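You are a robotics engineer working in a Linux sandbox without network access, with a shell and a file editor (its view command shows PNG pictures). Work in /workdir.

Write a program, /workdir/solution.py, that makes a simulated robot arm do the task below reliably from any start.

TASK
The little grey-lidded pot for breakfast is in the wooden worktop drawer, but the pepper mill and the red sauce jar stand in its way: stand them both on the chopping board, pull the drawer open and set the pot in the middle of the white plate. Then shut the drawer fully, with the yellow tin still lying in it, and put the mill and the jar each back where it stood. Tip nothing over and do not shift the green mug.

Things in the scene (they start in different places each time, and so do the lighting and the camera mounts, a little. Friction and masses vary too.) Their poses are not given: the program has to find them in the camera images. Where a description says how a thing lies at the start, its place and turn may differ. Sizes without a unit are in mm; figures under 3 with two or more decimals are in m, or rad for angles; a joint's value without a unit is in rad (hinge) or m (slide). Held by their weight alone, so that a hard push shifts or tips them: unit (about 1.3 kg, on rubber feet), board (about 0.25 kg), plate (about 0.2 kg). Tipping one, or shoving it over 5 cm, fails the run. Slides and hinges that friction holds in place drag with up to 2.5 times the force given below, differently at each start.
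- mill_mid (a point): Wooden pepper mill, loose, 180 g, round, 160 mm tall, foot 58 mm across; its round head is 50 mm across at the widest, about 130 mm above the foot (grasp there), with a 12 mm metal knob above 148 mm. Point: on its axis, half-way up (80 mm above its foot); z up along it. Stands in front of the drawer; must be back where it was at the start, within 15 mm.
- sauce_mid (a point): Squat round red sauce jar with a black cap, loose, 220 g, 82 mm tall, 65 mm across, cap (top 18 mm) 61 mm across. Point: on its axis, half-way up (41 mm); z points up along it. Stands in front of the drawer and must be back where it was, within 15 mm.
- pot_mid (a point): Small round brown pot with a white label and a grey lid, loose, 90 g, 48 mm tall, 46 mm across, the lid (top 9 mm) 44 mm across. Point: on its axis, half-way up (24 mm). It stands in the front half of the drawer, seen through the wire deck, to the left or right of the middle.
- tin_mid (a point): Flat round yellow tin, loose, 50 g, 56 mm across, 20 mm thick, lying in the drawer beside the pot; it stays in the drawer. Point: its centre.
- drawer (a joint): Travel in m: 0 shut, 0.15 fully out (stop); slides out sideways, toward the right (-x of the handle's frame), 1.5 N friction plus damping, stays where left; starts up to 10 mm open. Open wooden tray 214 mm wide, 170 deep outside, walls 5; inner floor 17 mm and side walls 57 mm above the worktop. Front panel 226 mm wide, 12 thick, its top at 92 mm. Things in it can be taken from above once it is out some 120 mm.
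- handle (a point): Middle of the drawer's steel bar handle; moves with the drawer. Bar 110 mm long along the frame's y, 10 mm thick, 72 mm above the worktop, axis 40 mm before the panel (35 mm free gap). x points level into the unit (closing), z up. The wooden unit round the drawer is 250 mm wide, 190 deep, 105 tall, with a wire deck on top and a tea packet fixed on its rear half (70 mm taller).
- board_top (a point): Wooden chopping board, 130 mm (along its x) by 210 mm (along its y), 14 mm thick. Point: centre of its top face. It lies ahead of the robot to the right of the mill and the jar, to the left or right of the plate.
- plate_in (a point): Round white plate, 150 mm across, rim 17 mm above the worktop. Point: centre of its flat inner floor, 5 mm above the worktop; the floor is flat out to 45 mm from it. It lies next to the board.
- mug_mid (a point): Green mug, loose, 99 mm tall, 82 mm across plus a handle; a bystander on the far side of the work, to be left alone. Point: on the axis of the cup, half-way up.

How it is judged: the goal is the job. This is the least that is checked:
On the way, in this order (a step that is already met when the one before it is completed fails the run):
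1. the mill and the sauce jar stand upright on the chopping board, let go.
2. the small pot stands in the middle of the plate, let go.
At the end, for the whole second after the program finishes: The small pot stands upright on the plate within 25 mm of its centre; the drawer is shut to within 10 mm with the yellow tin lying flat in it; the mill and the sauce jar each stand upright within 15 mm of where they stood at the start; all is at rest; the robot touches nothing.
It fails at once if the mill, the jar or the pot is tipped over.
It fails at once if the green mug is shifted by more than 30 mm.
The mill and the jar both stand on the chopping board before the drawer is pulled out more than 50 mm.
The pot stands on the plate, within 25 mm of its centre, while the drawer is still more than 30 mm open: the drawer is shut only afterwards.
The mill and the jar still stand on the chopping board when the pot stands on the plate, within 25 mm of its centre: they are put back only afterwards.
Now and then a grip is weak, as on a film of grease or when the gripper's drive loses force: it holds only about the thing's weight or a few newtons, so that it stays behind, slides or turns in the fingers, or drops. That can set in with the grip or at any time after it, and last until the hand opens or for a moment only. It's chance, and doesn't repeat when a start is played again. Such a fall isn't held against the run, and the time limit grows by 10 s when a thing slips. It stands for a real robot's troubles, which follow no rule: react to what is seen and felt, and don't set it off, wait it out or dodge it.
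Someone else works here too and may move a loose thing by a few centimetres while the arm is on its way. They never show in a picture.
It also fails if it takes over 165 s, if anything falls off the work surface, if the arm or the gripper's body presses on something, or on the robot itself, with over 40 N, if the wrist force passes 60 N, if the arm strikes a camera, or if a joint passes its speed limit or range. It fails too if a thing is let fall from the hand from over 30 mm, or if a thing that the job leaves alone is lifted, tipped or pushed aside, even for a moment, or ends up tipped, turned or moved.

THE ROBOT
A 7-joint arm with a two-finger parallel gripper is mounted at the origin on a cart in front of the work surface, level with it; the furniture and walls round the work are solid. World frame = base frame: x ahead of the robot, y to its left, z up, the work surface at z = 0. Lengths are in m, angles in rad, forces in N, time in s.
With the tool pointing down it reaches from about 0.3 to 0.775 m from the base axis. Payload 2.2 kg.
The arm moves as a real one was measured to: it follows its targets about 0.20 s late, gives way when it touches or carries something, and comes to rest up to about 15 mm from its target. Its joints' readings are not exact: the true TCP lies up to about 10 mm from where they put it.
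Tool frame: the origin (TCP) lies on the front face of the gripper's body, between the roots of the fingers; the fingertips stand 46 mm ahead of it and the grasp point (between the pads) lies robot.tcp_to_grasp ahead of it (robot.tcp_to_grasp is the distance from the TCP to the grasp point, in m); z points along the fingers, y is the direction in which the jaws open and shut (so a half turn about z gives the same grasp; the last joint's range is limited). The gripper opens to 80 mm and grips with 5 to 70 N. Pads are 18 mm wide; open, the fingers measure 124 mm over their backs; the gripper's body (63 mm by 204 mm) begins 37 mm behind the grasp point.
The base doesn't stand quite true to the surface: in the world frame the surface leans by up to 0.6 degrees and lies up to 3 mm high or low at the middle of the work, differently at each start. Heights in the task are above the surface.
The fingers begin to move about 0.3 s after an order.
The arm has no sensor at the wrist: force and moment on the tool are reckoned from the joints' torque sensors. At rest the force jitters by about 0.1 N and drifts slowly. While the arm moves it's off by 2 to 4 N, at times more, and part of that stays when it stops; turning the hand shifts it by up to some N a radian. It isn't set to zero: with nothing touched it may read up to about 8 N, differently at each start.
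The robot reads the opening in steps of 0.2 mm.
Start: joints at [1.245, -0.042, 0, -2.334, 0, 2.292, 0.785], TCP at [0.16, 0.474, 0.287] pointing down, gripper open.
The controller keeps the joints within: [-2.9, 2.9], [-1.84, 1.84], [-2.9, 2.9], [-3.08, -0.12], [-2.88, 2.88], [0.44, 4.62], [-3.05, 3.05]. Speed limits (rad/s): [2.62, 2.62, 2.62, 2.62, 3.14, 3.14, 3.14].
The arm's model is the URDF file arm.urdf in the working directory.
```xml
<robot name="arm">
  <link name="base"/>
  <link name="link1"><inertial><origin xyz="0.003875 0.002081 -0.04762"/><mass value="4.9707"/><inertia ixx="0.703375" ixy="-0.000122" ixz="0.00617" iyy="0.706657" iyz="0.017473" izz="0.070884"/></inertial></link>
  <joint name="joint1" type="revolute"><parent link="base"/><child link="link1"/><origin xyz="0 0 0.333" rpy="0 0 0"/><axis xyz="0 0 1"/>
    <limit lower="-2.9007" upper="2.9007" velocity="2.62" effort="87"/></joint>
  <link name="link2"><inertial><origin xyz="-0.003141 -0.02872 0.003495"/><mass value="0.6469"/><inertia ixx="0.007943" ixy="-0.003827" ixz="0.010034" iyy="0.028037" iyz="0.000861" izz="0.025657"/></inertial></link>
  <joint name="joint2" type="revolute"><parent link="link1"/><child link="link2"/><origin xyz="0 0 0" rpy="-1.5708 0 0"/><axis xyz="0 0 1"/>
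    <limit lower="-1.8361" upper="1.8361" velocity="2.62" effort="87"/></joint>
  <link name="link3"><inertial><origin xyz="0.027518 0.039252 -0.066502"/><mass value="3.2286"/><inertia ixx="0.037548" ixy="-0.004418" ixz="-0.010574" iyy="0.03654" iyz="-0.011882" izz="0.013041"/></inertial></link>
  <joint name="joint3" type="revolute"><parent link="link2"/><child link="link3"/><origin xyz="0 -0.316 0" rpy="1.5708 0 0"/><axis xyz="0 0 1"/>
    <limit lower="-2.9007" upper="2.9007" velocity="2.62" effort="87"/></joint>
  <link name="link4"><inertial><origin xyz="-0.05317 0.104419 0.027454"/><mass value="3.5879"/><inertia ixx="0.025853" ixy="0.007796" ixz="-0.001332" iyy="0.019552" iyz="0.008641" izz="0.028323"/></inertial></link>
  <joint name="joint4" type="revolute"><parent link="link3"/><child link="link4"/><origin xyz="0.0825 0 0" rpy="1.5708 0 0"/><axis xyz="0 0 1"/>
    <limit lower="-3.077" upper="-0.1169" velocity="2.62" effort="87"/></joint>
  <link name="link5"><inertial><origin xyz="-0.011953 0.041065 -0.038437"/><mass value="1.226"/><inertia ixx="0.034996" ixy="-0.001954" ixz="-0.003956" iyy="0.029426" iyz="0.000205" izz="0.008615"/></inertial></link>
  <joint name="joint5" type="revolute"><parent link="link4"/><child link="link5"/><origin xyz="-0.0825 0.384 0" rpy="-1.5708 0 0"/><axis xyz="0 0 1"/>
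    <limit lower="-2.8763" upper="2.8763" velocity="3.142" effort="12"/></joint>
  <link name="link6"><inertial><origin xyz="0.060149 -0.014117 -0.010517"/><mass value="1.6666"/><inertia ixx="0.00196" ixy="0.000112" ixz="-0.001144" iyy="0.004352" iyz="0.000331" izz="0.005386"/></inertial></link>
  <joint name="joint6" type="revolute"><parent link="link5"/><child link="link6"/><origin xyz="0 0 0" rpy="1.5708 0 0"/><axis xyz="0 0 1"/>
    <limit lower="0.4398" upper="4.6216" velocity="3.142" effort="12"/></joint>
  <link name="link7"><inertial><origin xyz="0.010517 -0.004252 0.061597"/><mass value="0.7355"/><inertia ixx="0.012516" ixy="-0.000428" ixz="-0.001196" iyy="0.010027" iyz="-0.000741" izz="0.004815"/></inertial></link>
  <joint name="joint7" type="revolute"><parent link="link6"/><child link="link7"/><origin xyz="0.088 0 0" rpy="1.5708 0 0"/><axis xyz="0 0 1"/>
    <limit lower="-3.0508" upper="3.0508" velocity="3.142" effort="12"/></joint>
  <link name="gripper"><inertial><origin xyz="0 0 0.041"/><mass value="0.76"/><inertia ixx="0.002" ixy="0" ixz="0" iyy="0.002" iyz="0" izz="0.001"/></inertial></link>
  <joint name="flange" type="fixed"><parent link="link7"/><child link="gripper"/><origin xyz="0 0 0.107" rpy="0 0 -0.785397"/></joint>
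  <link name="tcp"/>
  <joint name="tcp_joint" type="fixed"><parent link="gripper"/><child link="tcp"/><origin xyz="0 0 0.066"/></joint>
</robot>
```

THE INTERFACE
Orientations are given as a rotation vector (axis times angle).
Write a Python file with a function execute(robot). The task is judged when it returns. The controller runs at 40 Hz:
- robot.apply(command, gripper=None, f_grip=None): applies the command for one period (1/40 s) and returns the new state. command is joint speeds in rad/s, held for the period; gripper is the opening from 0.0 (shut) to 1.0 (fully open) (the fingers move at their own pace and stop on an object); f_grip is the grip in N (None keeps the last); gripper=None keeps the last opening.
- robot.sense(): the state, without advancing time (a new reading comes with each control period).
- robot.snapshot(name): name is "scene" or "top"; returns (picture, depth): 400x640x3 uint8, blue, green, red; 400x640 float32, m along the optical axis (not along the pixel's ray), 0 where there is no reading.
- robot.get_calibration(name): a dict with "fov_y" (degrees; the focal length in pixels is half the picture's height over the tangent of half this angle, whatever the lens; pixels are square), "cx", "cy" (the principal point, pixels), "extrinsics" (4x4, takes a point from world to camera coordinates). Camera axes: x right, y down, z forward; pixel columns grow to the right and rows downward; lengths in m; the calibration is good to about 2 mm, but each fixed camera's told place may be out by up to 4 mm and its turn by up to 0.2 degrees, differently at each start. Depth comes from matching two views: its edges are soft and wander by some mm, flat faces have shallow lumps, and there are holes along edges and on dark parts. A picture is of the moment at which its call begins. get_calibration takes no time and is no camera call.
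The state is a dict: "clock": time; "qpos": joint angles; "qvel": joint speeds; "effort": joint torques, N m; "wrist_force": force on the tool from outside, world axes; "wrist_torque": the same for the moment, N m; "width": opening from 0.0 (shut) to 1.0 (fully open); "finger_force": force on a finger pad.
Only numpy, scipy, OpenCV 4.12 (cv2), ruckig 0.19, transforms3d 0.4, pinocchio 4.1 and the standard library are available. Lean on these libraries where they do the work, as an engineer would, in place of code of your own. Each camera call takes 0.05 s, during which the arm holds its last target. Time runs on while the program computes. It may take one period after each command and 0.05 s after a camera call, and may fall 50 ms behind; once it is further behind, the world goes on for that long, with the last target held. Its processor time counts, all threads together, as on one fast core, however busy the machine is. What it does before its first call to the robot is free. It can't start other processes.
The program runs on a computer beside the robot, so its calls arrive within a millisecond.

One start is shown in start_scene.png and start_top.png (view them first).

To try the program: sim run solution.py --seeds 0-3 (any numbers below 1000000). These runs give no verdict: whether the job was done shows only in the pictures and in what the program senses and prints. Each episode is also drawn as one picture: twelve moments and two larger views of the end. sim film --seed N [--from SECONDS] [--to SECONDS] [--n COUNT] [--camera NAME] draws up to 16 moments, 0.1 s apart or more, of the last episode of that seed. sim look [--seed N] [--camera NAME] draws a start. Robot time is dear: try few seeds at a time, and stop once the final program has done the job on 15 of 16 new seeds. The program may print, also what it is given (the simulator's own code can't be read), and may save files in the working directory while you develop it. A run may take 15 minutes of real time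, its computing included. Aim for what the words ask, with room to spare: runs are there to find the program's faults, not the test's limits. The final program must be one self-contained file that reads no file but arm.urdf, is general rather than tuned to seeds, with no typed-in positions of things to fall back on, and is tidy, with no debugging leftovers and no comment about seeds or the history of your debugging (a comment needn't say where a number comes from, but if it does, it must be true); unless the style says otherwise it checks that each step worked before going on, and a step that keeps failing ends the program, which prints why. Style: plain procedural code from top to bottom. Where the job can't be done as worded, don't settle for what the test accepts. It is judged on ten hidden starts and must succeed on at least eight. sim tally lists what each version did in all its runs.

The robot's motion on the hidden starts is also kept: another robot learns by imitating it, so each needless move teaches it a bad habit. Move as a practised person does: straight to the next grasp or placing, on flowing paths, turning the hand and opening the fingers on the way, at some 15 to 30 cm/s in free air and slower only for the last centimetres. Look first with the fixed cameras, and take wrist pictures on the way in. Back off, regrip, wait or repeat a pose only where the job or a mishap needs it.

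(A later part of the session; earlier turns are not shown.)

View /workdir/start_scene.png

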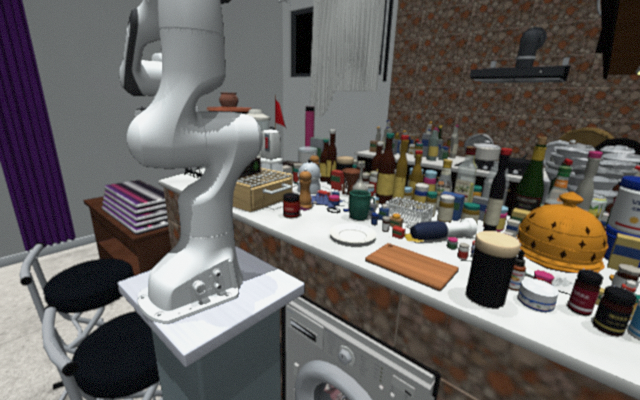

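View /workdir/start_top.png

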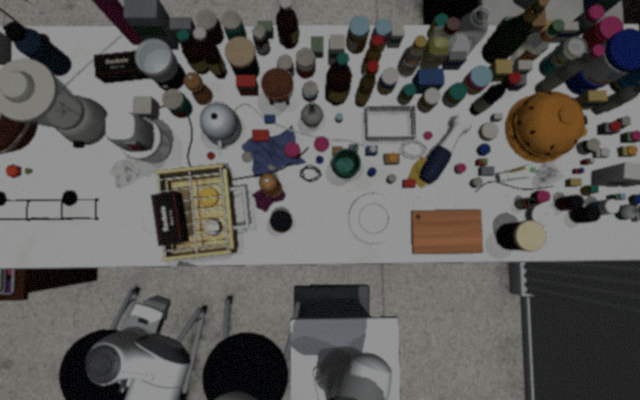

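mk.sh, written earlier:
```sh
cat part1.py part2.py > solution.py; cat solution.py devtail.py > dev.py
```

```bash
cd /workdir && cat solution.py | sed -n 1,480p
```

```bash
cd /workdir && cat solution.py | sed -n 481,1000p
```

```bash
cd /workdir && cat devtail.py mk.sh rep.py; sim tally
```

```text
"""Fetch the pot from the drawer, moving the mill and the jar out of its way and back.

Everything is reckoned in the work frame: the world as the top camera sees it, levelled so
that the worktop is z = 0. Two dark marks on the wrist, seen in the same pictures, tell where
the hand really is in that frame. A hand pose is (x, y, z, yaw) of the grasp point, with the
fingers pointing down; a thing's place is the middle of its foot. `w` holds the job's state.
"""
import os
from types import SimpleNamespace

os.environ["OPENBLAS_NUM_THREADS"] = "1"  # idle worker threads would count as processor time

import cv2
import numpy as np
import pinocchio as pin
from ruckig import InputParameter, Ruckig, Trajectory
from scipy.optimize import least_squares
from scipy.spatial.transform import Rotation

cv2.setNumThreads(1)

# The things to be carried. `rings` are the (radius, height) circles that make up the outline
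# seen from above; for the mill, that of its knob.
THINGS = {
    "mill": SimpleNamespace(height=0.160, radius=0.029, weight=1.8, grip_z=0.131, grip_width=0.049,
                            rings=[(0.006, 0.156)]),
    "jar": SimpleNamespace(height=0.082, radius=0.0325, weight=2.2, grip_z=0.071, grip_width=0.061,
                           rings=[(0.0305, 0.082), (0.0325, 0.060), (0.0325, 0.008)]),
    "pot": SimpleNamespace(height=0.048, radius=0.023, weight=0.9, grip_z=0.037, grip_width=0.046,
                           rings=[(0.022, 0.048), (0.023, 0.036), (0.023, 0.012)]),
}
MUG_HEIGHT, MUG_RADIUS, MUG_WITH_HANDLE = 0.099, 0.041, 0.075
BOARD_SIZE, BOARD_TOP = np.array([0.210, 0.130]), 0.014
PLATE_RADIUS, PLATE_RIM, PLATE_FLAT, PLATE_FLOOR = 0.075, 0.017, 0.043, 0.005

# The unit's frame has its origin in the middle of its front: u points out, v along the handle.
UNIT_DEPTH, UNIT_HALF_WIDTH, UNIT_TOP = 0.190, 0.125, 0.105
DECK_WIRES, WIRE_Z = (-0.0083, -0.094), 0.103  # u and z of two cross wires of the deck
PANEL_HALF_WIDTH, PANEL_THICK, PANEL_TOP = 0.113, 0.012, 0.092
TRAY_HALF_WIDTH, TRAY_FLOOR, TRAY_WALL = 0.102, 0.017, 0.057
BAR_OUT, BAR_Z, BAR_RADIUS, BAR_HALF_LENGTH = 0.040, 0.072, 0.005, 0.060
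PULL, OPEN, SHUT = 0.128, 0.118, 0.004  # travel to pull to, and what counts as open and as shut

# The hand and the marks on the wrist (a round cap and a button), from the grasp point.
JAW_GAP, FINGER_TIP, FINGER_HALF_WIDTH, PALM = 0.080, 0.0086, 0.009, 0.037
CAP_TOP, CAP_EDGE, CAP_RADIUS = 0.2855, 0.2786, 0.0325
BUTTON = np.array([0, 0.0585, -0.1377])
GRIP_FORCE, HOOK_OPENING, HOOK_Z = 30.0, 0.3, 0.072

# The arm's response and the usual error of its joint readings, fitted to recorded motions.
STIFFNESS = [400, 400, 400, 15, 15, 15], [40, 30, 50, 25, 35, 25, 10]  # at the flange, at the joints
DAMPING = [37, 37, 37, 2, 2, 2], [5, 8, 6.5, 5.7, 3, 2.2, 1.3]
FRICTION = np.array([0.7, 1.07, 0.6, 0.92, 0.8, 0.69, 0.38])
TORQUE_BIAS = np.array([0.1, -1.1, 0.3, 0.28, 0, 0.08, 0])
ROTOR_INERTIA = np.array([0.2, 0.2, 0.15, 0.14, 0.05, 0.06, 0.06])
READING_ERROR = np.array([0, 0.004, 0.002, -0.003, 0.008, -0.011, 0.005])

# Motion of the grasp point.
DT, DELAY = 1 / 40, 0.115
SPEED, LIFT_SPEED, DRAWER_SPEED, CREEP = 0.25, 0.18, 0.15, 0.025
ACCELERATION, JERK = 0.8, 3.0
TURN_RATIO = 4.0  # the limits on turning (rad) over those on travel (m)
JOINT_SPEED = 0.7 * np.array([2.62, 2.62, 2.62, 2.62, 3.14, 3.14, 3.14])
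MOVING_JOINTS = [0, 1, 3, 4, 5, 6]  # joint 3 stays put, which keeps the elbow up

# Looking and keeping clear.
WORK_AREA = np.array([[0.30, -0.50], [0.70, 0.70]])  # the worktop within reach
CELL = 0.002  # grain of the search for things
NUDGE = 0.056  # how far from its last known place a thing is looked for
LOOK_AT, GLANCE_AT = (0.24, 0.14, 0.06), 0.11  # distances from the goal for top and scene pictures
MAP_ORIGIN, MAP_CELL, MAP_SHAPE = np.array([0.0, -0.7]), 0.005, (180, 300)
SIDE_ROOM, HEAD_ROOM, ARC = 0.012, 0.014, 0.025
TRIES = 5

ARM = pin.buildModelFromUrdf("arm.urdf")
ARM.armature, ARM.gravity = ROTOR_INERTIA, pin.Motion.Zero()  # the controller bears the arm's weight
ARM_DATA, FLANGE, TCP = ARM.createData(), ARM.getFrameId("gripper"), ARM.getFrameId("tcp")


class Failure(Exception):
    """A step of the job that cannot be completed."""


def tries(why):
    """A loop to be left on success; running out of it ends the job."""
    yield from range(TRIES)
    raise Failure(why)


# ---------------------------------------------------------------- geometry

def turn(angle):
    return Rotation.from_euler("z", angle).as_matrix()


def distance(first, second):
    """Distance as seen from above."""
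    return np.linalg.norm(first[..., :2] - second[..., :2], axis=-1)


def grid(half_size, step):
    """Level offsets (x, y, 0) on a grid round the origin."""
    nx, ny = np.round(np.broadcast_to(half_size, 2) / step).astype(int)
    x, y = np.mgrid[-nx:nx + 1, -ny:ny + 1] * step
    return np.dstack([x, y, np.zeros_like(x)])


def circle(radius, count=24):
    angles = np.linspace(0, 2 * np.pi, count, endpoint=False)
    return radius * np.column_stack([np.cos(angles), np.sin(angles), np.zeros(count)])


def in_unit(unit, u, v=0.0, z=0.0):
    return unit.origin + unit.axes @ [u, v, z]


def in_tray(place):
    return abs(place[2] - TRAY_FLOOR) < 0.001


# ---------------------------------------------------------------- pictures

def camera_model(calibration, level):
    """Projection matrix, position and pixel rays of a camera, after the transform `level`."""
    focal = 200 / np.tan(np.radians(calibration["fov_y"]) / 2)
    lens = np.array([[focal, 0, calibration["cx"]], [0, focal, calibration["cy"]], [0, 0, 1]])
    pose = level @ np.linalg.inv(calibration["extrinsics"])
    rows, columns = np.mgrid[:400, :640]
    rays = np.dstack([columns, rows, np.ones_like(rows)]) @ (pose[:3, :3] @ np.linalg.inv(lens)).T
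    return SimpleNamespace(matrix=lens @ np.linalg.inv(pose)[:3], position=pose[:3, 3],
                           rays=rays.astype(np.float32), level=level)


def cloud(camera, depth, mask=True):
    """The points of the masked pixels that have a depth reading."""
    mask = mask & (depth > 0)
    return camera.position + camera.rays[mask] * depth[mask][:, None]


def within_work_area(points):
    return ((points[..., :2] > WORK_AREA[0]) & (points[..., :2] < WORK_AREA[1])).all(axis=-1)


def levelled_camera(calibration, depth):
    """The model of a camera in a frame in which the worktop that it sees is z = 0."""
    points = cloud(camera_model(calibration, np.eye(4)), depth)[::3]
    points = points[within_work_area(points - [0.03, 0, 0]) & (np.abs(points[:, 2]) < 0.025)]
    terms = np.column_stack([points[:, :2], np.ones(len(points))])
    a, b, c = least_squares(lambda plane: terms @ plane - points[:, 2], np.zeros(3),
                            loss="cauchy", f_scale=0.003).x
    level = np.eye(4)
    level[:3, :3], level[2, 3] = Rotation.from_rotvec([-b, a, 0]).as_matrix(), -c
    return camera_model(calibration, level)


def make_view(camera, picture, depth):
    """The per-pixel measures that things are told by; `warmth` is little changed by shadows."""
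    blue, green, red = cv2.split(picture.astype(np.float32))
    total = blue + green + red + 30
    light, warmth = total / 3 - 10, (red - blue) / total
    height = np.where(depth > 0, depth * camera.rays[..., 2] + float(camera.position[2]), np.nan)
    worktop = np.abs(height[::4, ::4]) < 0.01
    return SimpleNamespace(
        camera=camera, depth=depth, height=height,
        green=(green - red > 0.03 * total) & (green > blue),
        light=light / np.median(light[::4, ::4][worktop]),
        warmth=warmth - np.median(warmth[::4, ::4][worktop]))


def sample(camera, image, points, interpolation=cv2.INTER_LINEAR):
    """Values of an image at the pixels where an (m, n, 3) array of points is seen."""
    pixels = cv2.perspectiveTransform(points.astype(np.float32), camera.matrix)
    return cv2.remap(np.asarray(image, np.float32), pixels, None, interpolation)


def hidden_above(view, z):
    """The pixels in which the arm, or anything else that is well above height z, is in the way."""
    above = view.height > max(z + 0.04, UNIT_TOP + 0.015)
    return cv2.dilate(above.astype(np.uint8), np.ones((5, 5), np.uint8))


def share(view, mask, centre, radius):
    """The share of a level disc that a mask takes up."""
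    offsets = grid(radius, radius / 8)
    return sample(view.camera, mask, centre + offsets)[np.linalg.norm(offsets, axis=2) <= radius].mean()


def disc(radius):
    """Template of a disc, with negative weights in a band round it."""
    beyond = np.linalg.norm(grid(radius + 0.016, CELL), axis=2) - radius
    inside, around = beyond < 0, (beyond > 0.004) & (beyond < 0.016)
    return inside / inside.sum() - around / around.sum()


def box(size, angle):
    """Template of a turned rectangle, with negative weights in a band round it."""
    beyond = (np.abs(grid(size.max() / 2 + 0.03, CELL) @ turn(angle))[..., :2] - size / 2).max(axis=2)
    inside, around = beyond < 0, (beyond > 0) & (beyond < 0.012)
    return inside / inside.sum() - around / around.sum()


def match(view, image, template, centre, reach):
    """Best place for a level template within `reach` of `centre`, its score, and that at `centre`."""
    rim = template.shape[0] // 2
    points = centre + grid(reach + rim * CELL, CELL)
    scores = cv2.matchTemplate(sample(view.camera, image, points), template.astype(np.float32), cv2.TM_CCORR)
    row, column = np.unravel_index(scores.argmax(), scores.shape)
    return points[row + rim, column + rim], scores.max(), scores[scores.shape[0] // 2, scores.shape[1] // 2]


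def fit_edges(view, image, contrast, points, normals, shifts):
    """The shift that best lays model edges on steps up in the image, and its score (up to 1)."""
    shifts = shifts.reshape(-1, 1, 3)
    step = (sample(view.camera, image, points + 0.002 * normals + shifts)
            - sample(view.camera, image, points - 0.002 * normals + shifts))
    scores = (step / (np.abs(step) + contrast)).mean(axis=1)
    return shifts[scores.argmax(), 0], scores.max()


def round_edges(view, foot, rings):
    """Edge points and outward normals of an upright round thing as the camera sees it."""
    normals, (radii, heights) = circle(1.0, 48), np.array(rings).T
    sight = foot + [0, 0, heights.mean()] - view.camera.position
    outermost = np.argmax(radii - (normals @ sight / sight[2])[:, None] * heights, axis=1)
    return foot + radii[outermost, None] * normals + heights[outermost, None] * [0, 0, 1], normals


def straight_edges(lines, origin, axes):
    """Edge points and normals along (start, end, normal) lines given in a frame."""
    points = np.vstack([np.linspace(start, end, 24) for start, end, _ in lines])
    return origin + points @ axes.T, np.repeat([normal for _, _, normal in lines], 24, axis=0) @ axes.T


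# ---------------------------------------------------------------- finding things

def likeness(view, name, top):
    """1 for pixels of a thing's colour and height, a half for its colour and an unknown height."""
    below, colour = {"mill": (0.048, view.warmth > 0.08),
                     "jar": (0.025, (view.light < 0.45) & ~view.green),
                     "pot": (0.022, np.abs(view.warmth) < 0.055)}[name]
    return colour * (((view.height > top - below) & (view.height < top + 0.028))
                     + np.float32(0.5) * (view.depth == 0))


def find_thing(view, name, near, reach):
    """The place of the upright mill, jar or pot, or None if it is not plainly seen."""
    thing = THINGS[name]
    top = near[2] + thing.height
    radius, z = (0.022, top - 0.025) if name == "mill" else (thing.radius - 0.003, top)
    place, score, _ = match(view, likeness(view, name, top), disc(radius), np.r_[near[:2], z], reach)
    if score < 0.5 or share(view, hidden_above(view, top), np.r_[place[:2], top], thing.radius) > 0.08:
        return None
    place[2] = near[2]
    image = view.light if name == "jar" else view.warmth if name == "mill" or in_tray(near) else -view.warmth
    shift, sharpness = fit_edges(view, image, 0.04, *round_edges(view, place, thing.rings),
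                                 grid(0.009, 0.00075))
    return place + shift if sharpness > 0.1 else place


def is_missing(view, name, place):
    """Whether enough of a thing's place is in view to tell that it does not stand there."""
    top = place + [0, 0, THINGS[name].height]
    in_view = 1 - hidden_above(view, top[2])
    seen = share(view, in_view, top, 0.018)
    return seen > 0.6 and share(view, in_view * likeness(view, name, top[2]), top, 0.018) < 0.2 * seen


def find_mug(view, near, reach):
    """The mug's place and its outline with the handle, or None if it is not plainly seen."""
    centre, score, _ = match(view, view.green, disc(MUG_RADIUS), np.r_[near[:2], MUG_HEIGHT], reach)
    if score < 0.6 or share(view, hidden_above(view, MUG_HEIGHT), centre, MUG_WITH_HANDLE) > 0.05:
        return None
    around = centre + grid(MUG_WITH_HANDLE, CELL)
    points = np.vstack([around[sample(view.camera, view.green, around) > 0.7], centre + circle(MUG_RADIUS)])
    points = points[distance(points, centre) < MUG_WITH_HANDLE, :2].astype(np.float32)
    return np.r_[centre[:2], 0], cv2.convexHull(points)[:, 0]


def find_plate(view, near, reach, gain):
    """The plate's place, from its shallow dish and then its edges, if it beats `near` by `gain`."""
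    pale = (np.abs(view.warmth) < 0.06) & (view.light > 0.3) & (np.abs(view.height) < 0.03)
    out = np.linalg.norm(grid(PLATE_RADIUS + 0.018, CELL), axis=2)
    rim, around = (out > 0.055) & (out < PLATE_RADIUS - 0.002), np.abs(out - PLATE_RADIUS - 0.011) < 0.007
    floor = (out > 0.032) & (out < PLATE_FLAT)
    template = rim / rim.sum() - 0.7 * around / around.sum() - 0.3 * floor / floor.sum()
    place, score, score_near = match(view, np.where(pale, view.height, 0), template,
                                     np.r_[near[:2], PLATE_RIM], reach)
    if score < max(0.005, score_near + gain):
        return None
    place[2] = 0
    slope = np.hypot(cv2.Sobel(view.light, -1, 1, 0), cv2.Sobel(view.light, -1, 0, 1))
    edges = np.vstack([circle(PLATE_RADIUS, 48) + [0, 0, PLATE_RIM], circle(PLATE_FLAT, 48) + [0, 0, PLATE_FLOOR]])
    shifts = grid(0.007, 0.001).reshape(-1, 1, 3)
    strength = np.minimum(sample(view.camera, slope, place + edges + shifts), 0.3).mean(axis=1)
    return place + shifts[strength.argmax(), 0]


def find_board(view, near, reach, angles, gain):
    """The board's place and its long side's direction, if they beat `near` and `angles[0]` by `gain`.

    What stands on the board or hides it counts neither for nor against a place.
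    """
    low = cv2.erode((view.height < 0.035).astype(np.uint8), np.ones((3, 3), np.uint8))
    like = np.where(view.warmth > 0.08, np.float32(1), np.float32(-1)) * low
    fits = [(*match(view, like, box(BOARD_SIZE, angle), np.r_[near[:2], BOARD_TOP], reach), angle)
            for angle in angles]
    place, score, _, angle = max(fits, key=lambda fit: fit[1])
    return (np.r_[place[:2], 0], angle) if score > max(0.8, fits[0][2] + gain) else None


def find_unit(view):
    """Origin and axes of the unit, from its side walls and the cross wires of its deck."""
    wood = (view.warmth > 0.04) & (view.height > 0.045) & (view.height < 0.125)
    wood[wood] = within_work_area(cloud(view.camera, view.depth, wood))
    count, labels, stats, _ = cv2.connectedComponentsWithStats(
        cv2.morphologyEx(wood.astype(np.uint8), cv2.MORPH_CLOSE, np.ones((7, 7))))
    if count < 2:
        raise Failure("the drawer unit is not in the top picture")
    patch = cloud(view.camera, view.depth, wood & (labels == 1 + stats[1:, cv2.CC_STAT_AREA].argmax()))
    centre, (first, second), degrees = cv2.minAreaRect(patch[:, :2].astype(np.float32))
    along = np.radians(degrees + 90 * (second > first))
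    outward = along + np.pi / 2 * (1 if np.cos(along) < 0 else -1)
    origin = np.r_[centre, 0] + turn(outward)[:, 0] * UNIT_DEPTH / 2

    lines = [((-0.18, v, UNIT_TOP), (-0.01, v, UNIT_TOP), (0, -np.sign(v), 0))
             for v in (-UNIT_HALF_WIDTH, UNIT_HALF_WIDTH)]
    lines += [((u + side * 0.003, -0.1, WIRE_Z), (u + side * 0.003, 0.1, WIRE_Z), (side, 0, 0))
              for u in DECK_WIRES for side in (-1, 1)]
    for swing, reach, step in ((0.08, 0.03, 0.002), (0.016, 0.003, 0.0005)):
        fits = [(*fit_edges(view, view.warmth, 0.03, *straight_edges(lines, origin, turn(angle)),
                            grid(reach, step)), angle)
                for angle in outward + np.linspace(-swing, swing, 9)]
        shift, score, outward = max(fits, key=lambda fit: fit[1])
        origin = origin + shift
    if score < 0.3:
        raise Failure("the drawer unit cannot be made out")
    return SimpleNamespace(origin=origin, axes=turn(outward), yaw=(outward - np.pi) % (2 * np.pi))


def find_drawer(view, unit, expected):
    """How far the drawer is out, from its handle and the top of its panel, or None if hidden."""
    lines = [((u, -0.045, BAR_Z), (u, 0.045, BAR_Z), (np.sign(u - BAR_OUT), 0, 0))
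             for u in (BAR_OUT - BAR_RADIUS, BAR_OUT + BAR_RADIUS)]
    lines.append(((0, -0.1, PANEL_TOP), (0, 0.1, PANEL_TOP), (-1, 0, 0)))
    shift, score = fit_edges(view, view.warmth * view.light, 0.01, *straight_edges(lines, unit.origin, unit.axes),
                             np.arange(-0.004, 0.155, 0.0005)[:, None] * unit.axes[:, 0])
    out = shift @ unit.axes[:, 0]
    hidden = share(view, hidden_above(view, BAR_Z), in_unit(unit, out + BAR_OUT / 2, 0, BAR_Z), 0.045)
    return out if score > (0.3 if abs(out - expected) < 0.008 else 0.48) and hidden < 0.1 else None


# ---------------------------------------------------------------- where the hand is
# Its error is put down to 13 numbers: seven joint offsets, and the top camera's shift and turn.

def kinematics(w, q, local=(0, 0, 0)):
    """A point of the hand (from the grasp point), the tool's axes and the point's Jacobian."""
    jacobian = pin.computeFrameJacobian(ARM, ARM_DATA, q + w.errors[:7], TCP, pin.LOCAL_WORLD_ALIGNED)
    tcp = pin.SE3(w.top.level) * pin.updateFramePlacement(ARM, ARM_DATA, TCP)
    lever = tcp.rotation @ np.add(local, [0, 0, w.robot.tcp_to_grasp])
    linear, angular = w.top.level[:3, :3] @ jacobian[:3], w.top.level[:3, :3] @ jacobian[3:]
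    point = tcp.translation + lever
    point = point + w.errors[7:10] + pin.skew(w.errors[10:]) @ (point - w.top.position)
    return point, tcp.rotation.copy(), np.vstack([linear - pin.skew(lever) @ angular, angular])


def hand_point(w):
    return kinematics(w, w.state["qpos"])[0]


def joints_for(w, pose, q):
    """Joint readings for a hand pose, by Newton steps from the nearby readings `q`."""
    axes, q = Rotation.from_euler("xz", [np.pi, pose[3]]).as_matrix(), q.copy()
    for _ in range(3):
        point, now, jacobian = kinematics(w, q)
        q[MOVING_JOINTS] += np.linalg.solve(jacobian[:, MOVING_JOINTS],
                                            np.r_[pose[:3] - point, pin.log3(axes @ now.T)])
    return q


def expect_mark(w, local):
    """Where a mark on the wrist should be, the tool's axes, and how the errors move the mark."""
    point, axes, jacobian = kinematics(w, w.state["qpos"], local)
    model = np.hstack([jacobian[:3], np.eye(3), -pin.skew(point - w.top.position)])
    return point + model @ (w.estimate - w.errors), axes, model


def kalman_update(w, model, surprise, noise):
    """Take in a measurement, unless it is far off all that is known; tells whether it was taken."""
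    weight = np.linalg.inv(model @ w.covariance @ model.T + noise ** 2 * np.eye(len(surprise)))
    if surprise @ weight @ surprise > 25:
        return False
    gain = w.covariance @ model.T @ weight
    w.estimate = w.estimate + gain @ surprise
    w.covariance = w.covariance - gain @ model @ w.covariance
    return True


def sight_mark(w, view, local, lines, reach, least_score):
    """Refine the errors from the direction in which a dark mark with these edges is seen."""
    point, axes, model = expect_mark(w, local)
    points, normals = straight_edges(lines, point, axes)
    shift, _ = fit_edges(view, view.light, 0.1, points, normals, grid(reach, reach / 10))
    fine, score = fit_edges(view, view.light, 0.1, points + shift, normals, grid(reach / 10, reach / 50))
    sight = point - w.top.position
    return score > least_score and kalman_update(
        w, model[:2] - np.outer(sight[:2] / sight[2], model[2]), (shift + fine)[:2], 0.0008)


def calibrate(w, view):
    """Use the cap for the wrist's place and height, and the button below it for the hand's tilt."""
    w.covariance[7:10, 7:10] += 0.0003 ** 2 * np.eye(3)
    normals = circle(1.0, 16)
    cap = [(CAP_RADIUS * normal, CAP_RADIUS * normal, normal) for normal in normals]
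    if not sight_mark(w, view, (0, 0, -CAP_EDGE), cap, 0.02, 0.45):
        return
    top, _, model = expect_mark(w, (0, 0, -CAP_TOP))
    heights = sample(view.camera, view.height, top + grid(0.012, CELL), cv2.INTER_NEAREST)
    if np.isfinite(heights).sum() > 30 and kalman_update(
            w, model[2:], np.array([np.nanmedian(heights) - top[2]]), 0.002):
        w.sightings += 1

    point, axes, _ = expect_mark(w, BUTTON)
    sight = point - w.top.position
    if sight @ axes[:, 1] < -0.105 * sight[2]:  # otherwise the wrist hides the button
        button = [((x, -0.003, 0), (x, 0.003, 0), (np.sign(x), 0, 0)) for x in (-0.0105, 0.0105)]
        button += [((-0.009, y, 0), (0.009, y, 0), (0, np.sign(y), 0)) for y in (-0.004, 0.004)]
        sight_mark(w, view, BUTTON, button, 0.007, 0.6)


# ---------------------------------------------------------------- moving the hand
# It follows two jerk-limited strokes at once: `across` (x, y, yaw) and `lift` (z).

def new_stroke(w, state, target, limits, end_speed):
    request, path = InputParameter(len(target)), Trajectory(len(target))
    request.current_position, request.current_velocity, request.current_acceleration = state
    request.target_position, request.target_velocity = list(target), list(end_speed)
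    request.max_velocity, request.max_acceleration, request.max_jerk = map(list, limits)
    Ruckig(len(target)).calculate(request, path)
    return SimpleNamespace(path=path, start=w.state["clock"], end=w.state["clock"] + path.duration)


def stroke_at(stroke, time):
    """Position, speed and acceleration; after its end a stroke runs on at its end speed."""
    return stroke.path.at_time(time - stroke.start)


def stroke_across(w, pose, speed=SPEED, end_speed=(0, 0, 0)):
    state = stroke_at(w.across, w.state["clock"])
    way = np.abs(pose[:2] - state[0][:2])
    parts = np.r_[np.maximum(way / (np.linalg.norm(way) + 1e-9), 0.5), TURN_RATIO]
    return new_stroke(w, state, pose[[0, 1, 3]], np.outer([speed, ACCELERATION, JERK], parts), end_speed)


def stroke_lift(w, z, end_speed=0.0):
    return new_stroke(w, stroke_at(w.lift, w.state["clock"]), [z],
                      [[LIFT_SPEED], [ACCELERATION], [JERK]], [end_speed])


def planned(across, lift, time):
    """The pose, its speed and its acceleration that two strokes give at a time."""
    return np.hstack([stroke_at(across, time), stroke_at(lift, time)])[:, [0, 1, 3, 2]]


def planned_pose(w):
    return planned(w.across, w.lift, w.state["clock"])[0]


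def stopping_pose(w):
    """Where the hand can smoothly come to rest."""
    return [1, 0.3, 0.04] @ planned(w.across, w.lift, w.state["clock"])


def brake(w):
    rest = stopping_pose(w)
    w.across, w.lift = stroke_across(w, rest), stroke_lift(w, rest[2])


def hold(w, point, yaw):
    """End both strokes at once, as on touching something."""
    w.across, w.lift = (new_stroke(w, (part, [0] * len(part), [0] * len(part)), part,
```

```text
                                   np.ones((3, len(part))), [0] * len(part))
                        for part in ([point[0], point[1], yaw], [point[2]]))


def time_left(w):
    """Until the arm has come to the end of both strokes."""
    return max(w.across.end, w.lift.end) + DELAY - w.state["clock"]


def tick(w, lead=0.0):
    """One control period: aim as far ahead of the strokes as the arm's impedance asks.

    The arm then follows the strokes DELAY late. `lead` puts the aim further ahead, for a
    target that is going to be held during a picture.
    """
    now, step = w.state["clock"], 0.02
    w.errors = w.errors + 5 * DT * (w.estimate - w.errors)
    motion = planned(w.across, w.lift, now + lead)
    before, q, after = (joints_for(w, [1, t, t * t / 2] @ motion, w.recent[-1, 1:]) for t in (-step, 0, step))
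    speed, acceleration = (after - before) / (2 * step), (after - 2 * q + before) / step ** 2
    w.recent = np.vstack([w.recent[-9:], np.r_[now + lead, q]])
    lag = [np.interp(now - DELAY, w.recent[:, 0], angles) for angles in w.recent.T[1:]] - w.state["qpos"]
    w.trim = np.clip(w.trim + 1.5 * DT * lag, -0.04, 0.04)

    jacobian = pin.computeFrameJacobian(ARM, ARM_DATA, q, FLANGE, pin.LOCAL_WORLD_ALIGNED)
    stiffness, damping = (jacobian.T @ np.diag(flange) @ jacobian + np.diag(joints)
                          for flange, joints in (STIFFNESS, DAMPING))
    torque = (pin.rnea(ARM, ARM_DATA, q, speed, acceleration) + damping @ speed + TORQUE_BIAS
              + FRICTION * np.tanh(speed / 0.02) + jacobian[2] * (THINGS[w.held].weight if w.held else 0))
    aim = q + np.linalg.solve(stiffness, torque) + 0.3 * lag + w.trim

    command = np.clip(0.5 * (aim - w.target) / DT, -JOINT_SPEED, JOINT_SPEED)
    w.target = w.target + command * DT
    w.state = w.robot.apply(command, gripper=w.opening, f_grip=GRIP_FORCE)
    w.force = (w.force + w.state["wrist_force"]) / 2
    if np.linalg.norm(w.force) > 35:
        raise Failure("the hand is pressing hard on something")


def wait(w, seconds, done=lambda: False):
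    """Keep to the strokes for a time, or until `done`; tells whether it came true."""
    end = w.state["clock"] + seconds
    while w.state["clock"] < end and not done():
        tick(w)
    return done()


# ---------------------------------------------------------------- keeping track of the scene

def survey(robot):
    """Find everything in the first pictures and set up the state of the job."""
    picture, depth = robot.snapshot("top")
    scene_depth = robot.snapshot("scene")[1]
    w = SimpleNamespace(robot=robot, held=None, unsure=set(),
                        top=levelled_camera(robot.get_calibration("top"), depth),
                        scene=levelled_camera(robot.get_calibration("scene"), scene_depth))
    view = make_view(w.top, picture, depth)

    w.unit = find_unit(view)
    middle, reach = np.r_[WORK_AREA.mean(axis=0), 0], np.diff(WORK_AREA, axis=0)[0] / 2
    in_front = in_unit(w.unit, 0.14), np.array([0.12, 0.08])
    found = {"mill": find_thing(view, "mill", *in_front),
             "jar": find_thing(view, "jar", *in_front),
             "pot": find_thing(view, "pot", in_unit(w.unit, -0.055, 0, TRAY_FLOOR), np.array([0.08, 0.04])),
             "plate": find_plate(view, middle, reach - 0.04, 0),
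             "board": find_board(view, middle, reach - 0.05, np.radians(np.arange(66, 115, 6)), 0),
             "mug": find_mug(view, middle, reach),
             "drawer": find_drawer(view, w.unit, 0.005)}
    missing = [name for name, result in found.items() if result is None]
    if missing:
        raise Failure("not found in the top picture: " + ", ".join(missing))
    w.out, w.at = found.pop("drawer"), found
    (w.at["board"], w.board_yaw), (w.at["mug"], w.mug_outline) = found["board"], found["mug"]
    w.home = {name: w.at[name] for name in ("mill", "jar")}

    points = cloud(w.top, depth, view.height > 0.025)
    fixed = points[:, 0] > WORK_AREA[0, 0]
    for name, radius in (("mill", 0.05), ("jar", 0.05), ("mug", MUG_WITH_HANDLE)):
        fixed &= distance(points, w.at[name]) > radius
    w.clutter = np.zeros(MAP_SHAPE, np.float32)
    np.maximum.at(w.clutter, map_cells(points[fixed]), points[fixed, 2])

    points = cloud(w.scene, scene_depth)
    points = points[within_work_area(points)]
    w.side_points = {}
    for name, radius, low, high in (("mill", 0.04, 0.015, 0.1), ("jar", 0.043, 0.015, 0.06),
                                    ("plate", PLATE_RADIUS + 0.005, 0.008, 0.025)):
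        part = points[(distance(points, w.at[name]) < radius) & (points[:, 2] > low) & (points[:, 2] < high)]
        if len(part) > 60:
            w.side_points[name] = part[::len(part) // 60] - w.at[name]

    w.errors = w.estimate = np.r_[READING_ERROR, np.zeros(6)]
    w.covariance = np.diag(np.repeat([0.003, 0.005, 0.003, 0.0015], [4, 3, 3, 3]) ** 2)
    w.sightings, w.state = 0, robot.sense()
    point, axes, _ = kinematics(w, w.state["qpos"])
    hold(w, point, np.arctan2(axes[1, 0], axes[0, 0]))
    w.target, w.trim, w.opening, w.force = w.state["qpos"], np.zeros(7), 1.0, w.state["wrist_force"]
    w.recent = np.r_[w.state["clock"] - DT, w.target][None]
    return w


def within_board(w, place, margin):
    return np.all(np.abs((place - w.at["board"]) @ turn(w.board_yaw))[:2] < BOARD_SIZE / 2 - margin)


def standing(w, point):
    """The place of a thing that stands below a point, on the tray, board, plate or worktop."""
    u, v, _ = (point - w.unit.origin) @ w.unit.axes
    if -UNIT_DEPTH < u < w.out and abs(v) < TRAY_HALF_WIDTH:
        return np.r_[point[:2], TRAY_FLOOR]
    if within_board(w, point, 0):
        return np.r_[point[:2], BOARD_TOP]
    return np.r_[point[:2], PLATE_FLOOR if distance(point, w.at["plate"]) < PLATE_RADIUS else 0]


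def update_thing(w, view, name, reach):
    place = find_thing(view, name, w.at[name], reach)
    if place is not None and abs(standing(w, place)[2] - place[2]) > 0.001:
        place = find_thing(view, name, standing(w, place), 0.01)
    if place is not None:
        w.at[name] = place
        w.unsure.discard(name)
    elif is_missing(view, name, w.at[name]):
        w.unsure.add(name)


def update_drawer(w, out):
    """Note the drawer's travel; a pot that stands in it has gone along."""
    if w.held != "pot" and in_tray(w.at["pot"]):
        w.at["pot"] = w.at["pot"] + (out - w.out) * w.unit.axes[:, 0]
    w.out = out


def look(w):
    """Take a top picture and bring the hand's calibration and all that is in view up to date."""
    tick(w, lead=DT)
    view = make_view(w.top, *w.robot.snapshot("top"))
    calibrate(w, view)
    out = find_drawer(view, w.unit, w.out)
    if out is not None:
        update_drawer(w, out)
        w.unsure.discard("drawer")
    board = find_board(view, w.at["board"], NUDGE, w.board_yaw + np.radians([0, -8, 8]), 0.15)
    if board:
        w.at["board"], w.board_yaw = board
    mug = find_mug(view, w.at["mug"], NUDGE)
    if mug and distance(mug[0], w.at["mug"]) > 0.008:
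        w.at["mug"], w.mug_outline = mug
    plate = find_plate(view, w.at["plate"], NUDGE, 0.002)
    if plate is not None:
        w.at["plate"] = plate
    for name in THINGS:
        if name != w.held:
            update_thing(w, view, name, NUDGE)
    w.state = w.robot.sense()
    return view


def side_shift(camera, depth, points):
    """The level shift that best lays a thing's points on a depth picture, and the misfit it saves."""
    shifts = grid(NUDGE, CELL).reshape(-1, 1, 3)
    moved = points + shifts
    seen = sample(camera, depth, moved, cv2.INTER_NEAREST)
    beyond = seen - (moved @ camera.matrix[2, :3] + camera.matrix[2, 3])
    misfit = np.where((seen == 0) | (beyond < -0.07), 0.6, np.minimum(np.abs(beyond) / 0.015, 1)).mean(axis=1)
    return shifts[misfit.argmin(), 0], misfit[len(misfit) // 2] - misfit.min()


def glance(w, name):
    """See from the side whether a thing has been moved since the arm came to hide it from above."""
    tick(w, lead=DT)
    shift, saved = side_shift(w.scene, w.robot.snapshot("scene")[1], w.at[name] + w.side_points[name])
    if saved > 0.25 and np.linalg.norm(shift) > 0.01:
        w.at[name] = w.at[name] + shift
    w.state = w.robot.sense()


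# ---------------------------------------------------------------- clear paths

def map_cells(points):
    cells = np.round((points[..., :2] - MAP_ORIGIN) / MAP_CELL).astype(int)
    return np.clip(cells[..., 0], 0, MAP_SHAPE[0] - 1), np.clip(cells[..., 1], 0, MAP_SHAPE[1] - 1)


def obstacle_map(w, without=None):
    """Heights of all that stands about, each widened by the room to be kept beside it."""
    corners = np.array([[1, 1, 0], [1, -1, 0], [-1, -1, 0], [-1, 1, 0]]) / 2
    shapes = [(w.mug_outline, MUG_HEIGHT), (w.at["plate"] + circle(PLATE_RADIUS), PLATE_RIM),
              (w.at["board"] + corners * np.r_[BOARD_SIZE, 0] @ turn(w.board_yaw).T, BOARD_TOP)]
    shapes += [(w.at[name] + circle(thing.radius), w.at[name][2] + thing.height)
               for name, thing in THINGS.items() if name not in (w.held, without)]
    for back, front, half_width, top in (
            (-UNIT_DEPTH, 0, UNIT_HALF_WIDTH, UNIT_TOP),
            (0, w.out, PANEL_HALF_WIDTH, TRAY_WALL),
            (w.out - PANEL_THICK, w.out, PANEL_HALF_WIDTH, PANEL_TOP),
            (w.out, w.out + BAR_OUT + BAR_RADIUS, BAR_HALF_LENGTH, BAR_Z + BAR_RADIUS)):
        outline = corners * [front - back, 2 * half_width, 0] @ w.unit.axes.T
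        shapes.append((in_unit(w.unit, (back + front) / 2) + outline, top))
    heights = np.zeros(MAP_SHAPE, np.float32)
    for outline, top in sorted(shapes, key=lambda shape: shape[1]):
        cv2.fillConvexPoly(heights, np.column_stack(map_cells(outline)[::-1]).astype(np.int32), float(top))
    size = 2 * round(SIDE_ROOM / MAP_CELL) + 1
    return cv2.dilate(np.maximum(heights, w.clutter), np.ones((size, size), np.uint8))


def underside(load=None):
    """Points that make up the underside of the open hand and its load, from the grasp point."""
    parts = [grid(np.array([0.032, 0.102]), 0.0102).reshape(-1, 3) + [0, 0, PALM],
             grid(np.array([0.01, 0.06]), 0.01).reshape(-1, 3) - [0, 0, FINGER_TIP]]
    if load:
        parts += [circle(radius, 16) - [0, 0, THINGS[load].grip_z] for radius in (THINGS[load].radius, 0.012)]
    return np.vstack(parts)


def lowest(heights, body, poses):
    """For each pose, the height of the grasp point at which the body has its head room."""
    points = poses[:, None, :3] + body @ turn(poses[:, 3:]).transpose(0, 2, 1)
    return (heights[map_cells(points)] - body[:, 2]).max(axis=1) + HEAD_ROOM


def hand_over(w, name, place):
    """The pose that holds a thing at a place, turned as little as the things round it allow."""
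    z = place[2] + THINGS[name].grip_z
    turns = np.radians([0] if in_tray(place) else [0, -15, 15, -30, 30, -45, 45, -60, 60, -75, -90])
    poses = np.array([[*place[:2], z, w.unit.yaw + angle] for angle in turns])
    shortfall = np.maximum(lowest(obstacle_map(w, without=name), underside(), poses) - z - 0.004, 0)
    return poses[np.argmin(shortfall + 0.003 * np.abs(turns))]


def is_clear(w, way, across, lift):
    """Whether two strokes keep their head room, except right above the two ends of the way."""
    poses = np.array([planned(across, lift, time)[0] for time in np.linspace(w.state["clock"], across.end, 25)])
    to_ends = np.min([np.linalg.norm((poses - end) * [1, 1, 0, 0.05], axis=1)
                      for end in (way.start, way.target)], axis=0)
    return np.all((to_ends < 0.004) | (poses[:, 2] > lowest(way.heights, way.body, poses) - 0.002))


def plan_way(w, target):
    """Set out for a pose by rising to a height that clears all between here and there."""
    way = SimpleNamespace(start=planned_pose(w), target=target, heights=obstacle_map(w),
                          body=underside(w.held), phase="up")
    cruise = lowest(way.heights, way.body, np.linspace(way.start, target, 60)).max() + ARC
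    w.lift = stroke_lift(w, max(cruise, way.start[2], target[2]))
    return way


def travel(w, goal, opening=None, watch=None, give_up=lambda: False, end_speed=0.0, early=0.0):
    """Go to the pose `goal()` in one arc: up, across and down, each begun as soon as it is clear.

    Pictures on the way keep the goal up to date; `watch` names the thing that it depends on.
    Returns True `early` seconds before the end, or False on `give_up` or on running into something.
    """
    opening = w.opening if opening is None else opening
    w.opening = max(w.opening, opening)
    way = plan_way(w, goal())
    looks = [far for far in LOOK_AT if far < distance(way.start, way.target) - 0.01]
    glances = [watch] if looks and watch in w.side_points else []
    while True:
        now = w.state["clock"]
        if way.phase == "up":
            across = stroke_across(w, way.target)
            if is_clear(w, way, across, w.lift) or now > w.lift.end:
                w.across, w.opening, way.phase = across, opening, "across"
        if way.phase == "across":
            lift = stroke_lift(w, way.target[2], end_speed)
            ready = w.sightings > 0 and (w.held or abs(w.state["width"] - opening) < 0.3)
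            if ready and (is_clear(w, way, w.across, lift) or now > w.across.end):
                w.lift, way.phase, way.free_force = lift, "down", w.force
            elif now > w.across.end + 2:
                raise Failure("the fingers do not move" if w.sightings else "the wrist is not seen from above")
        tick(w)

        if give_up():
            brake(w)
            return False
        if way.phase == "down" and w.force[2] - way.free_force[2] > 9:
            hold(w, hand_point(w), way.target[3])
            return False
        if way.phase == "down" and time_left(w) <= early:
            return True

        before = dict(w.at)
        if looks and distance(hand_point(w), way.target) < looks[0]:
            looks.pop(0)
            look(w)
        elif glances and np.linalg.norm((planned_pose(w) - way.target)[:3]) < GLANCE_AT:
            glance(w, glances.pop())
        else:
            continue
        target = goal()
        if max(distance(target, way.target), *(distance(w.at[name], before[name]) for name in before)) > 0.012:
            way = plan_way(w, target)
        elif distance(target, way.target) > 0.001:
            way.target[:2] = target[:2]
            if way.phase != "up":
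                w.across = stroke_across(w, way.target)


def stand_aside(w, place):
    """Take the hand to the left of a place, where the arm does not hide it from above."""
    here = planned_pose(w)
    pose = np.r_[place[:2] + [0, 0.15], here[2:]]
    pose[2] = max(lowest(obstacle_map(w), underside(), np.linspace(here, pose, 30)).max() + ARC, here[2])
    travel(w, lambda: pose, opening=1.0)


def make_sure(w, name):
    """If it is in doubt where a thing or the drawer is, get the arm out of the way and look."""
    if name in w.unsure:
        stand_aside(w, in_unit(w.unit, w.out + BAR_OUT) if name == "drawer" else w.at[name])
        view = look(w)
        if name in w.unsure and name in THINGS:
            update_thing(w, view, name, 0.2)
    if name in w.unsure:
        raise Failure(f"the {name} is not to be seen" + (" standing upright" if name in THINGS else ""))


# ---------------------------------------------------------------- carrying things

def spot(w, name, where):
    """The place for a thing: back "home", on the "plate" or on the "board"."""
    if where == "home":
        return w.home[name]
    if where == "plate":
        return w.at["plate"] + [0, 0, PLATE_FLOOR]
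    # The jar goes nearer the unit and the tall mill further off, with room for the hand between.
    offsets = grid(np.array([0.065, 0.025]), 0.005).reshape(-1, 3)
    places = w.at["board"] + offsets @ turn(w.board_yaw).T + [0, 0, BOARD_TOP]
    preferred, other = (0.05, "mill") if name == "jar" else (-0.045, "jar")
    crowding = np.maximum(0.085 - distance(places, w.at[other]), 0)
    return places[np.argmin(distance(offsets, np.array([preferred, 0])) + 5 * crowding)]


def stands_at(w, name, where):
    if name in w.unsure:
        return False
    if where == "board":
        return within_board(w, w.at[name], THINGS[name].radius - 0.008)
    return distance(w.at[name], spot(w, name, where)) < (0.01 if where == "home" else 0.016)


def finger_gap(w):
    return w.state["width"] * JAW_GAP


def grip_is_failing(w):
    return w.state["finger_force"] < 0.5 * GRIP_FORCE or finger_gap(w) < w.grip_gap - 0.0015


def hand_is_empty(w):
    return finger_gap(w) < 0.004 or (w.state["finger_force"] < 0.3 and finger_gap(w) < w.grip_gap - 0.008)


def pick(w, name):
    """Reach for a thing and close on it; tells whether it is held firmly and at its width."""
    thing, opening = THINGS[name], 1.0
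    if in_tray(w.at[name]):  # leave the outer finger as much room from the tray's wall as from the pot
        to_wall = TRAY_HALF_WIDTH - abs((w.at[name] - w.unit.origin) @ w.unit.axes[:, 1])
        opening = np.clip((to_wall - 0.010 + thing.radius) / JAW_GAP, 0.72, 1.0)
    if not travel(w, lambda: hand_over(w, name, w.at[name]), opening, name, lambda: name in w.unsure, early=0.33):
        w.unsure.add(name)
        return False
    w.opening = 0.0
    firm = wait(w, 1.0, lambda: w.state["finger_force"] > 0.6 * GRIP_FORCE)
    w.grip_gap = finger_gap(w)
    if abs(w.grip_gap - thing.grip_width) > 0.007:
        w.unsure.add(name)
    elif firm:
        w.held = name
        return True
    print(f"no firm grip on the {name}")
    w.opening = opening
    wait(w, 1.5, lambda: w.state["width"] > opening - 0.1)
    return False


def landing_spot(w, name, destination):
    """The nearest place between where the held thing stood and its destination to stand it on."""
    pose = stopping_pose(w)
    places = np.linspace(w.at[name], destination, 30) * [1, 1, 0]
    poses = np.column_stack([places, np.full(30, pose[3])])
    free = lowest(obstacle_map(w), underside(name), poses) < THINGS[name].grip_z + HEAD_ROOM + 0.001
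    places = np.vstack([w.at[name], destination, places[free]])
    return places[distance(places, pose).argmin()]


def set_down(w, name, where):
    """Carry the held thing to its spot and let go. If the grip fails, land it as soon as can be."""
    above = np.array([0, 0, 0.005, 0])
    arrived = travel(w, lambda: hand_over(w, name, spot(w, name, where)) + above, watch=where,
                     give_up=lambda: grip_is_failing(w), end_speed=-CREEP)
    last_held = hand_point(w)
    if not arrived and grip_is_failing(w):
        print(f"the grip on the {name} is failing")
        landing = np.r_[landing_spot(w, name, spot(w, name, where)), planned_pose(w)[3]]
        landing[2] += THINGS[name].grip_z
        arrived = travel(w, lambda: landing + above, give_up=lambda: hand_is_empty(w), end_speed=-CREEP)
    if arrived:
        free_force = w.force[2]
        wait(w, 0.45, lambda: w.force[2] - free_force > 2.5)
        hold(w, np.r_[planned_pose(w)[:2], hand_point(w)[2]], planned_pose(w)[3])
    w.at[name] = standing(w, hand_point(w))
    if hand_is_empty(w):
        print(f"the {name} has slipped out of the hand")
        w.at[name] = standing(w, (last_held + hand_point(w)) / 2)
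        w.unsure.add(name)
    elif hand_point(w)[2] - THINGS[name].grip_z > w.at[name][2] + 0.028:
        raise Failure(f"the {name} has met something in its way and cannot be put down")
    gap, w.held, w.opening = finger_gap(w), None, 1.0
    if name not in w.unsure:
        wait(w, 1.0, lambda: finger_gap(w) > gap + 0.0015)


def move_thing(w, name, where):
    """See to it that a thing stands where it should, beginning afresh if the hand loses it."""
    for _ in tries(f"the {name} cannot be brought to its place ({where})"):
        make_sure(w, name)
        if stands_at(w, name, where):
            return
        if pick(w, name):
            set_down(w, name, where)


# ---------------------------------------------------------------- the drawer
# It is worked with the fingertips behind the bar and the hand's long side along it: a grip on
# the bar would swing that long side over the mug or the board.

def hook_pose(w, u):
    return np.r_[in_unit(w.unit, u, 0, HOOK_Z), w.unit.yaw]


def finger_u(w):
    return (hand_point(w) - w.unit.origin) @ w.unit.axes[:, 0]


def reach_behind_handle(w):
    """Put the fingertips into the gap between the bar and the panel; tells whether they got there."""
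    make_sure(w, "drawer")
    if travel(w, lambda: hook_pose(w, w.out + (BAR_OUT - BAR_RADIUS) / 2), HOOK_OPENING, early=0.3):
        return True
    w.unsure.add("drawer")
    return False


def pull_drawer(w):
    """Draw the bar out, look into the drawer, and ease the fingers off the bar."""
    behind_bar = BAR_OUT - BAR_RADIUS - FINGER_HALF_WIDTH
    free_force, outward = w.force, w.unit.axes[:, 0]
    w.across = stroke_across(w, hook_pose(w, PULL + behind_bar), DRAWER_SPEED)
    if wait(w, time_left(w) - 0.15, lambda: (free_force - w.force) @ outward > 15):
        hold(w, hand_point(w), w.unit.yaw)
    update_drawer(w, finger_u(w) - behind_bar)
    look(w)
    w.across = stroke_across(w, hook_pose(w, finger_u(w) - 0.002))


def push_drawer(w):
    """Push the panel, slowly at the last, until the stop is felt, and ease the fingers off it."""
    free_force, outward = w.force, w.unit.axes[:, 0]
    w.across = stroke_across(w, hook_pose(w, FINGER_HALF_WIDTH + 0.005), DRAWER_SPEED, -CREEP * outward)
    if not wait(w, time_left(w), lambda: (w.force - free_force) @ outward > 15):
        sliding_force = w.force
        wait(w, 0.5, lambda: (w.force - sliding_force) @ outward > 2.5)
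    update_drawer(w, max(finger_u(w) - FINGER_HALF_WIDTH - 0.002, 0))
    hold(w, hook_pose(w, finger_u(w)), w.unit.yaw)
    w.across = stroke_across(w, hook_pose(w, finger_u(w) + 0.0035))


# ---------------------------------------------------------------- the job
# A step is felt as it is done, and seen in the pictures taken on the way to the next one.

def do_job(w):
    for _ in tries("the drawer cannot be pulled open"):
        move_thing(w, "mill", "board")
        move_thing(w, "jar", "board")
        if reach_behind_handle(w) and stands_at(w, "mill", "board") and stands_at(w, "jar", "board"):
            pull_drawer(w)
            if w.out > OPEN:
                break

    for _ in tries("the drawer cannot be shut with the pot on the plate"):
        move_thing(w, "pot", "plate")
        if reach_behind_handle(w) and stands_at(w, "pot", "plate"):
            push_drawer(w)
            if w.out < SHUT:
                break

    ends = ("pot", "plate"), ("jar", "home"), ("mill", "home")
    for _ in tries("things do not stay as they should be at the end"):
        for name, where in ends:
            move_thing(w, name, where)
        stand_aside(w, hand_point(w))
        look(w)
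        if w.out > SHUT:
            if reach_behind_handle(w):
                push_drawer(w)
        elif all(stands_at(w, name, where) for name, where in ends):
            return


def execute(robot):
    try:
        w = survey(robot)
        do_job(w)
    except Failure as failure:
        print("Stopped:", failure)
        return
    off = {name: 1000 * distance(w.at[name], spot(w, name, where))
           for name, where in (("pot", "plate"), ("jar", "home"), ("mill", "home"))}
    print(f"Done: drawer {1000 * max(w.out, 0):.0f} mm out;",
          ", ".join(f"{name} {gap:.0f} mm from its spot" for name, gap in off.items()))
```

```text


# ---- development logging
import pickle as _pk, time as _tm, traceback as _tb
_L={'ticks':[],'shots':[],'ev':[],'caps':[],'looks':[]}
_W=[None];_TOUCH=False
def _wrap(name,show=lambda w:''):
    f=globals()[name]
    def g(w,*a,**k):
        t=w.state['clock'];r=f(w,*a,**k)
        _L['ev'].append((t,w.state['clock'],name,[x for x in a if isinstance(x,str)],r if isinstance(r,bool) else None,hand_point(w),show(w)));return r
    globals()[name]=g
for _n in('travel','pick','set_down','pull_drawer','push_drawer','stand_aside'): _wrap(_n,lambda w:round(w.state['width']*80,1))
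_tick=tick
def tick(w,lead=0.):
    _W[0]=w;_tick(w,lead);_L['ticks'].append((w.state,kinematics(w,np.array([np.interp(w.state['clock']-DELAY,w.recent[:,0],a) for a in w.recent.T[1:]]))[0],hand_point(w),w.target.copy(),w.errors.copy(),w.held,w.opening))
_look=look
def look(w):
    t=_tm.process_time();c=w.state['clock'];v=_look(w)
    _L['looks'].append((c,w.state['clock'],_tm.process_time()-t,{k:x.copy() for k,x in w.at.items()},w.out,set(w.unsure),w.sightings,w.held,hand_point(w)));return v
_ss=side_shift
def side_shift(*a):
    r=_ss(*a);_L['caps'].append((_W[0].state['clock'],r));return r
class _R:
    def __init__(s,r): s.r=r
    def __getattr__(s,n): return getattr(s.r,n)
    def snapshot(s,n):
        st=s.r.sense();x=s.r.snapshot(n);_L['shots'].append((n,st,x[0],x[1]));return x
_ex=execute
def execute(robot):
    key='%.5f'%abs(robot.get_calibration('top')['extrinsics'][0,3]);print('key',key)
    try:
        _ex(_R(robot))
        if _TOUCH:
            w=_W[0];travel(w,lambda:np.r_[w.at['board'][:2],BOARD_TOP+FINGER_TIP+.008,w.unit.yaw],.3,end_speed=-.015);f=w.force[2]
            r=wait(w,1.5,lambda:w.force[2]-f>2.5);print('touch',r,round((hand_point(w)[2]-BOARD_TOP-FINGER_TIP)*1e3,1));hold(w,hand_point(w)+[0,0,.005],w.unit.yaw);wait(w,.3)
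    except Exception: print(_tb.format_exc())
    _L['cal']={n:robot.get_calibration(n) for n in('top','scene')}
    if _W[0]: _L['home']=_W[0].home;_L['unit']=vars(_W[0].unit);_L['level']=_W[0].top.level;_L['errors']=_W[0].errors
    _S=[(n,s,i,(d*1e4).astype('u2')) for n,s,i,d in _L.pop('shots')]
    for k in range(0,len(_S),25): _pk.dump(_S[k:k+25],open('/workdir/data/shots_%s_%d.pkl'%(key,k//25),'wb'))
    _L['nshots']=len(_S)
    _pk.dump(_L,open('/workdir/data/run_%s.pkl'%key,'wb'))
cat solution.py devtail.py > dev.py
import pickle,sys,numpy as np,cv2
np.set_printoptions(suppress=True,linewidth=220,precision=1)
for key in sys.argv[1:]:
    L=pickle.load(open('data/run_%s.pkl'%key,'rb'));T=L['ticks'];print('==',key,'errors',L['errors']*1e3,'first tick',T[0][0]['clock'])
    for e in sorted([e for e in L['ev'] if e[2]!='travel' or not e[4]],key=lambda e:e[1]): print('  %.2f-%.2f'%e[:2],*e[2:5],e[5]*1e3,e[6])
    first=None;ph=None
    for i,x in enumerate(T):
        if x[6]!=0: first=None
        elif first is None and x[0]['finger_force']>.06: first=x[0]['width']*80
        if x[5] and not ph: print('  grip',x[5],'first contact offset %.1f'%((first-x[0]['width']*80)/2 if first else -1))
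        ph=x[5]
    prev=None;print('  glances',[('%.1f'%t,r[0][:2]*1e3,'%.2f'%r[1]) for t,r in L['caps']])
    for l in L['looks']:
        ch={k:(v-prev[k])*1e3 for k,v in l[3].items() if prev and np.linalg.norm(v-prev[k])>.004};prev=l[3]
        if ch or l[5] or l[1]-l[0]>.08 or l[6]<2: print('  look %.2f +%.3f cpu %.3f out %.1f'%(l[0],l[1]-l[0],l[2],l[4]*1e3),l[5] or '',l[6],ch or '')
    t=np.array([x[0]['clock'] for x in T]);P=np.array([x[2] for x in T]);E=P-np.array([x[1][:3] for x in T]);F=np.array([x[0]['wrist_force'] for x in T])
    cmd=np.diff([x[3] for x in T],axis=0,prepend=T[0][3][None])*40
    ser=[(P*1e3,-400,600),(E*1e3,-10,10),(F-F[0],-15,15),(np.array([[x[0]['width']*80,x[0]['finger_force']] for x in T]),0,85),(np.linalg.norm(np.gradient(P,t,axis=0),axis=1)[:,None],0,.4),(cmd[:,[0,1,3]],-2,2)]
    W=1900;im=np.full((250*len(ser),W,3),255,'u1');sc=W/t[-1]
    for s in range(int(t[-1])): cv2.line(im,(int(s*sc),0),(int(s*sc),9999),(225,)*3);cv2.putText(im,str(s),(int(s*sc),12),0,.4,(0,0,0))
    for i,(a,lo,hi) in enumerate(ser):
        for g in(lo,0,hi/2,lo/2): y=int(250*i+250*(hi-g)/(hi-lo));cv2.line(im,(0,y),(W,y),(170,)*3);cv2.putText(im,str(g),(0,y),0,.4,(0,0,0))
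        for k in range(a.shape[1]): cv2.polylines(im,[np.c_[t*sc,250*i+250*(hi-a[:,k])/(hi-lo)].astype('i4')],0,[(0,0,255),(0,150,0),(255,0,0)][k],1,cv2.LINE_AA)
    cv2.imwrite('pics/r_%s.png'%key,im)
version 1, cap.py: 4 runs, on seeds 0-3; peak wrist force 0 N, highest fall 0 mm, largest shift of a thing to be left alone 0 mm
version 2, cap.py: 8 runs, on seeds 4-11; peak wrist force 0 N, highest fall 0 mm, largest shift of a thing to be left alone 0 mm
version 3, probe.py: 2 runs, on seeds 0-1; peak wrist force 1 N, highest fall 0 mm, largest shift of a thing to be left alone 0 mm
version 4, dev.py: 1 runs, on seeds 0; peak wrist force 30 N, highest fall 519 mm, largest shift of a thing to be left alone 1247 mm
version 5, dev.py: 1 runs, on seeds 0; peak wrist force 6 N, highest fall 0 mm, largest shift of a thing to be left alone 6 mm
version 6, dev.py: 4 runs, on seeds 1-4; peak wrist force 8 N, highest fall 0 mm, largest shift of a thing to be left alone 6 mm
The program as it stands hasn't run.
```

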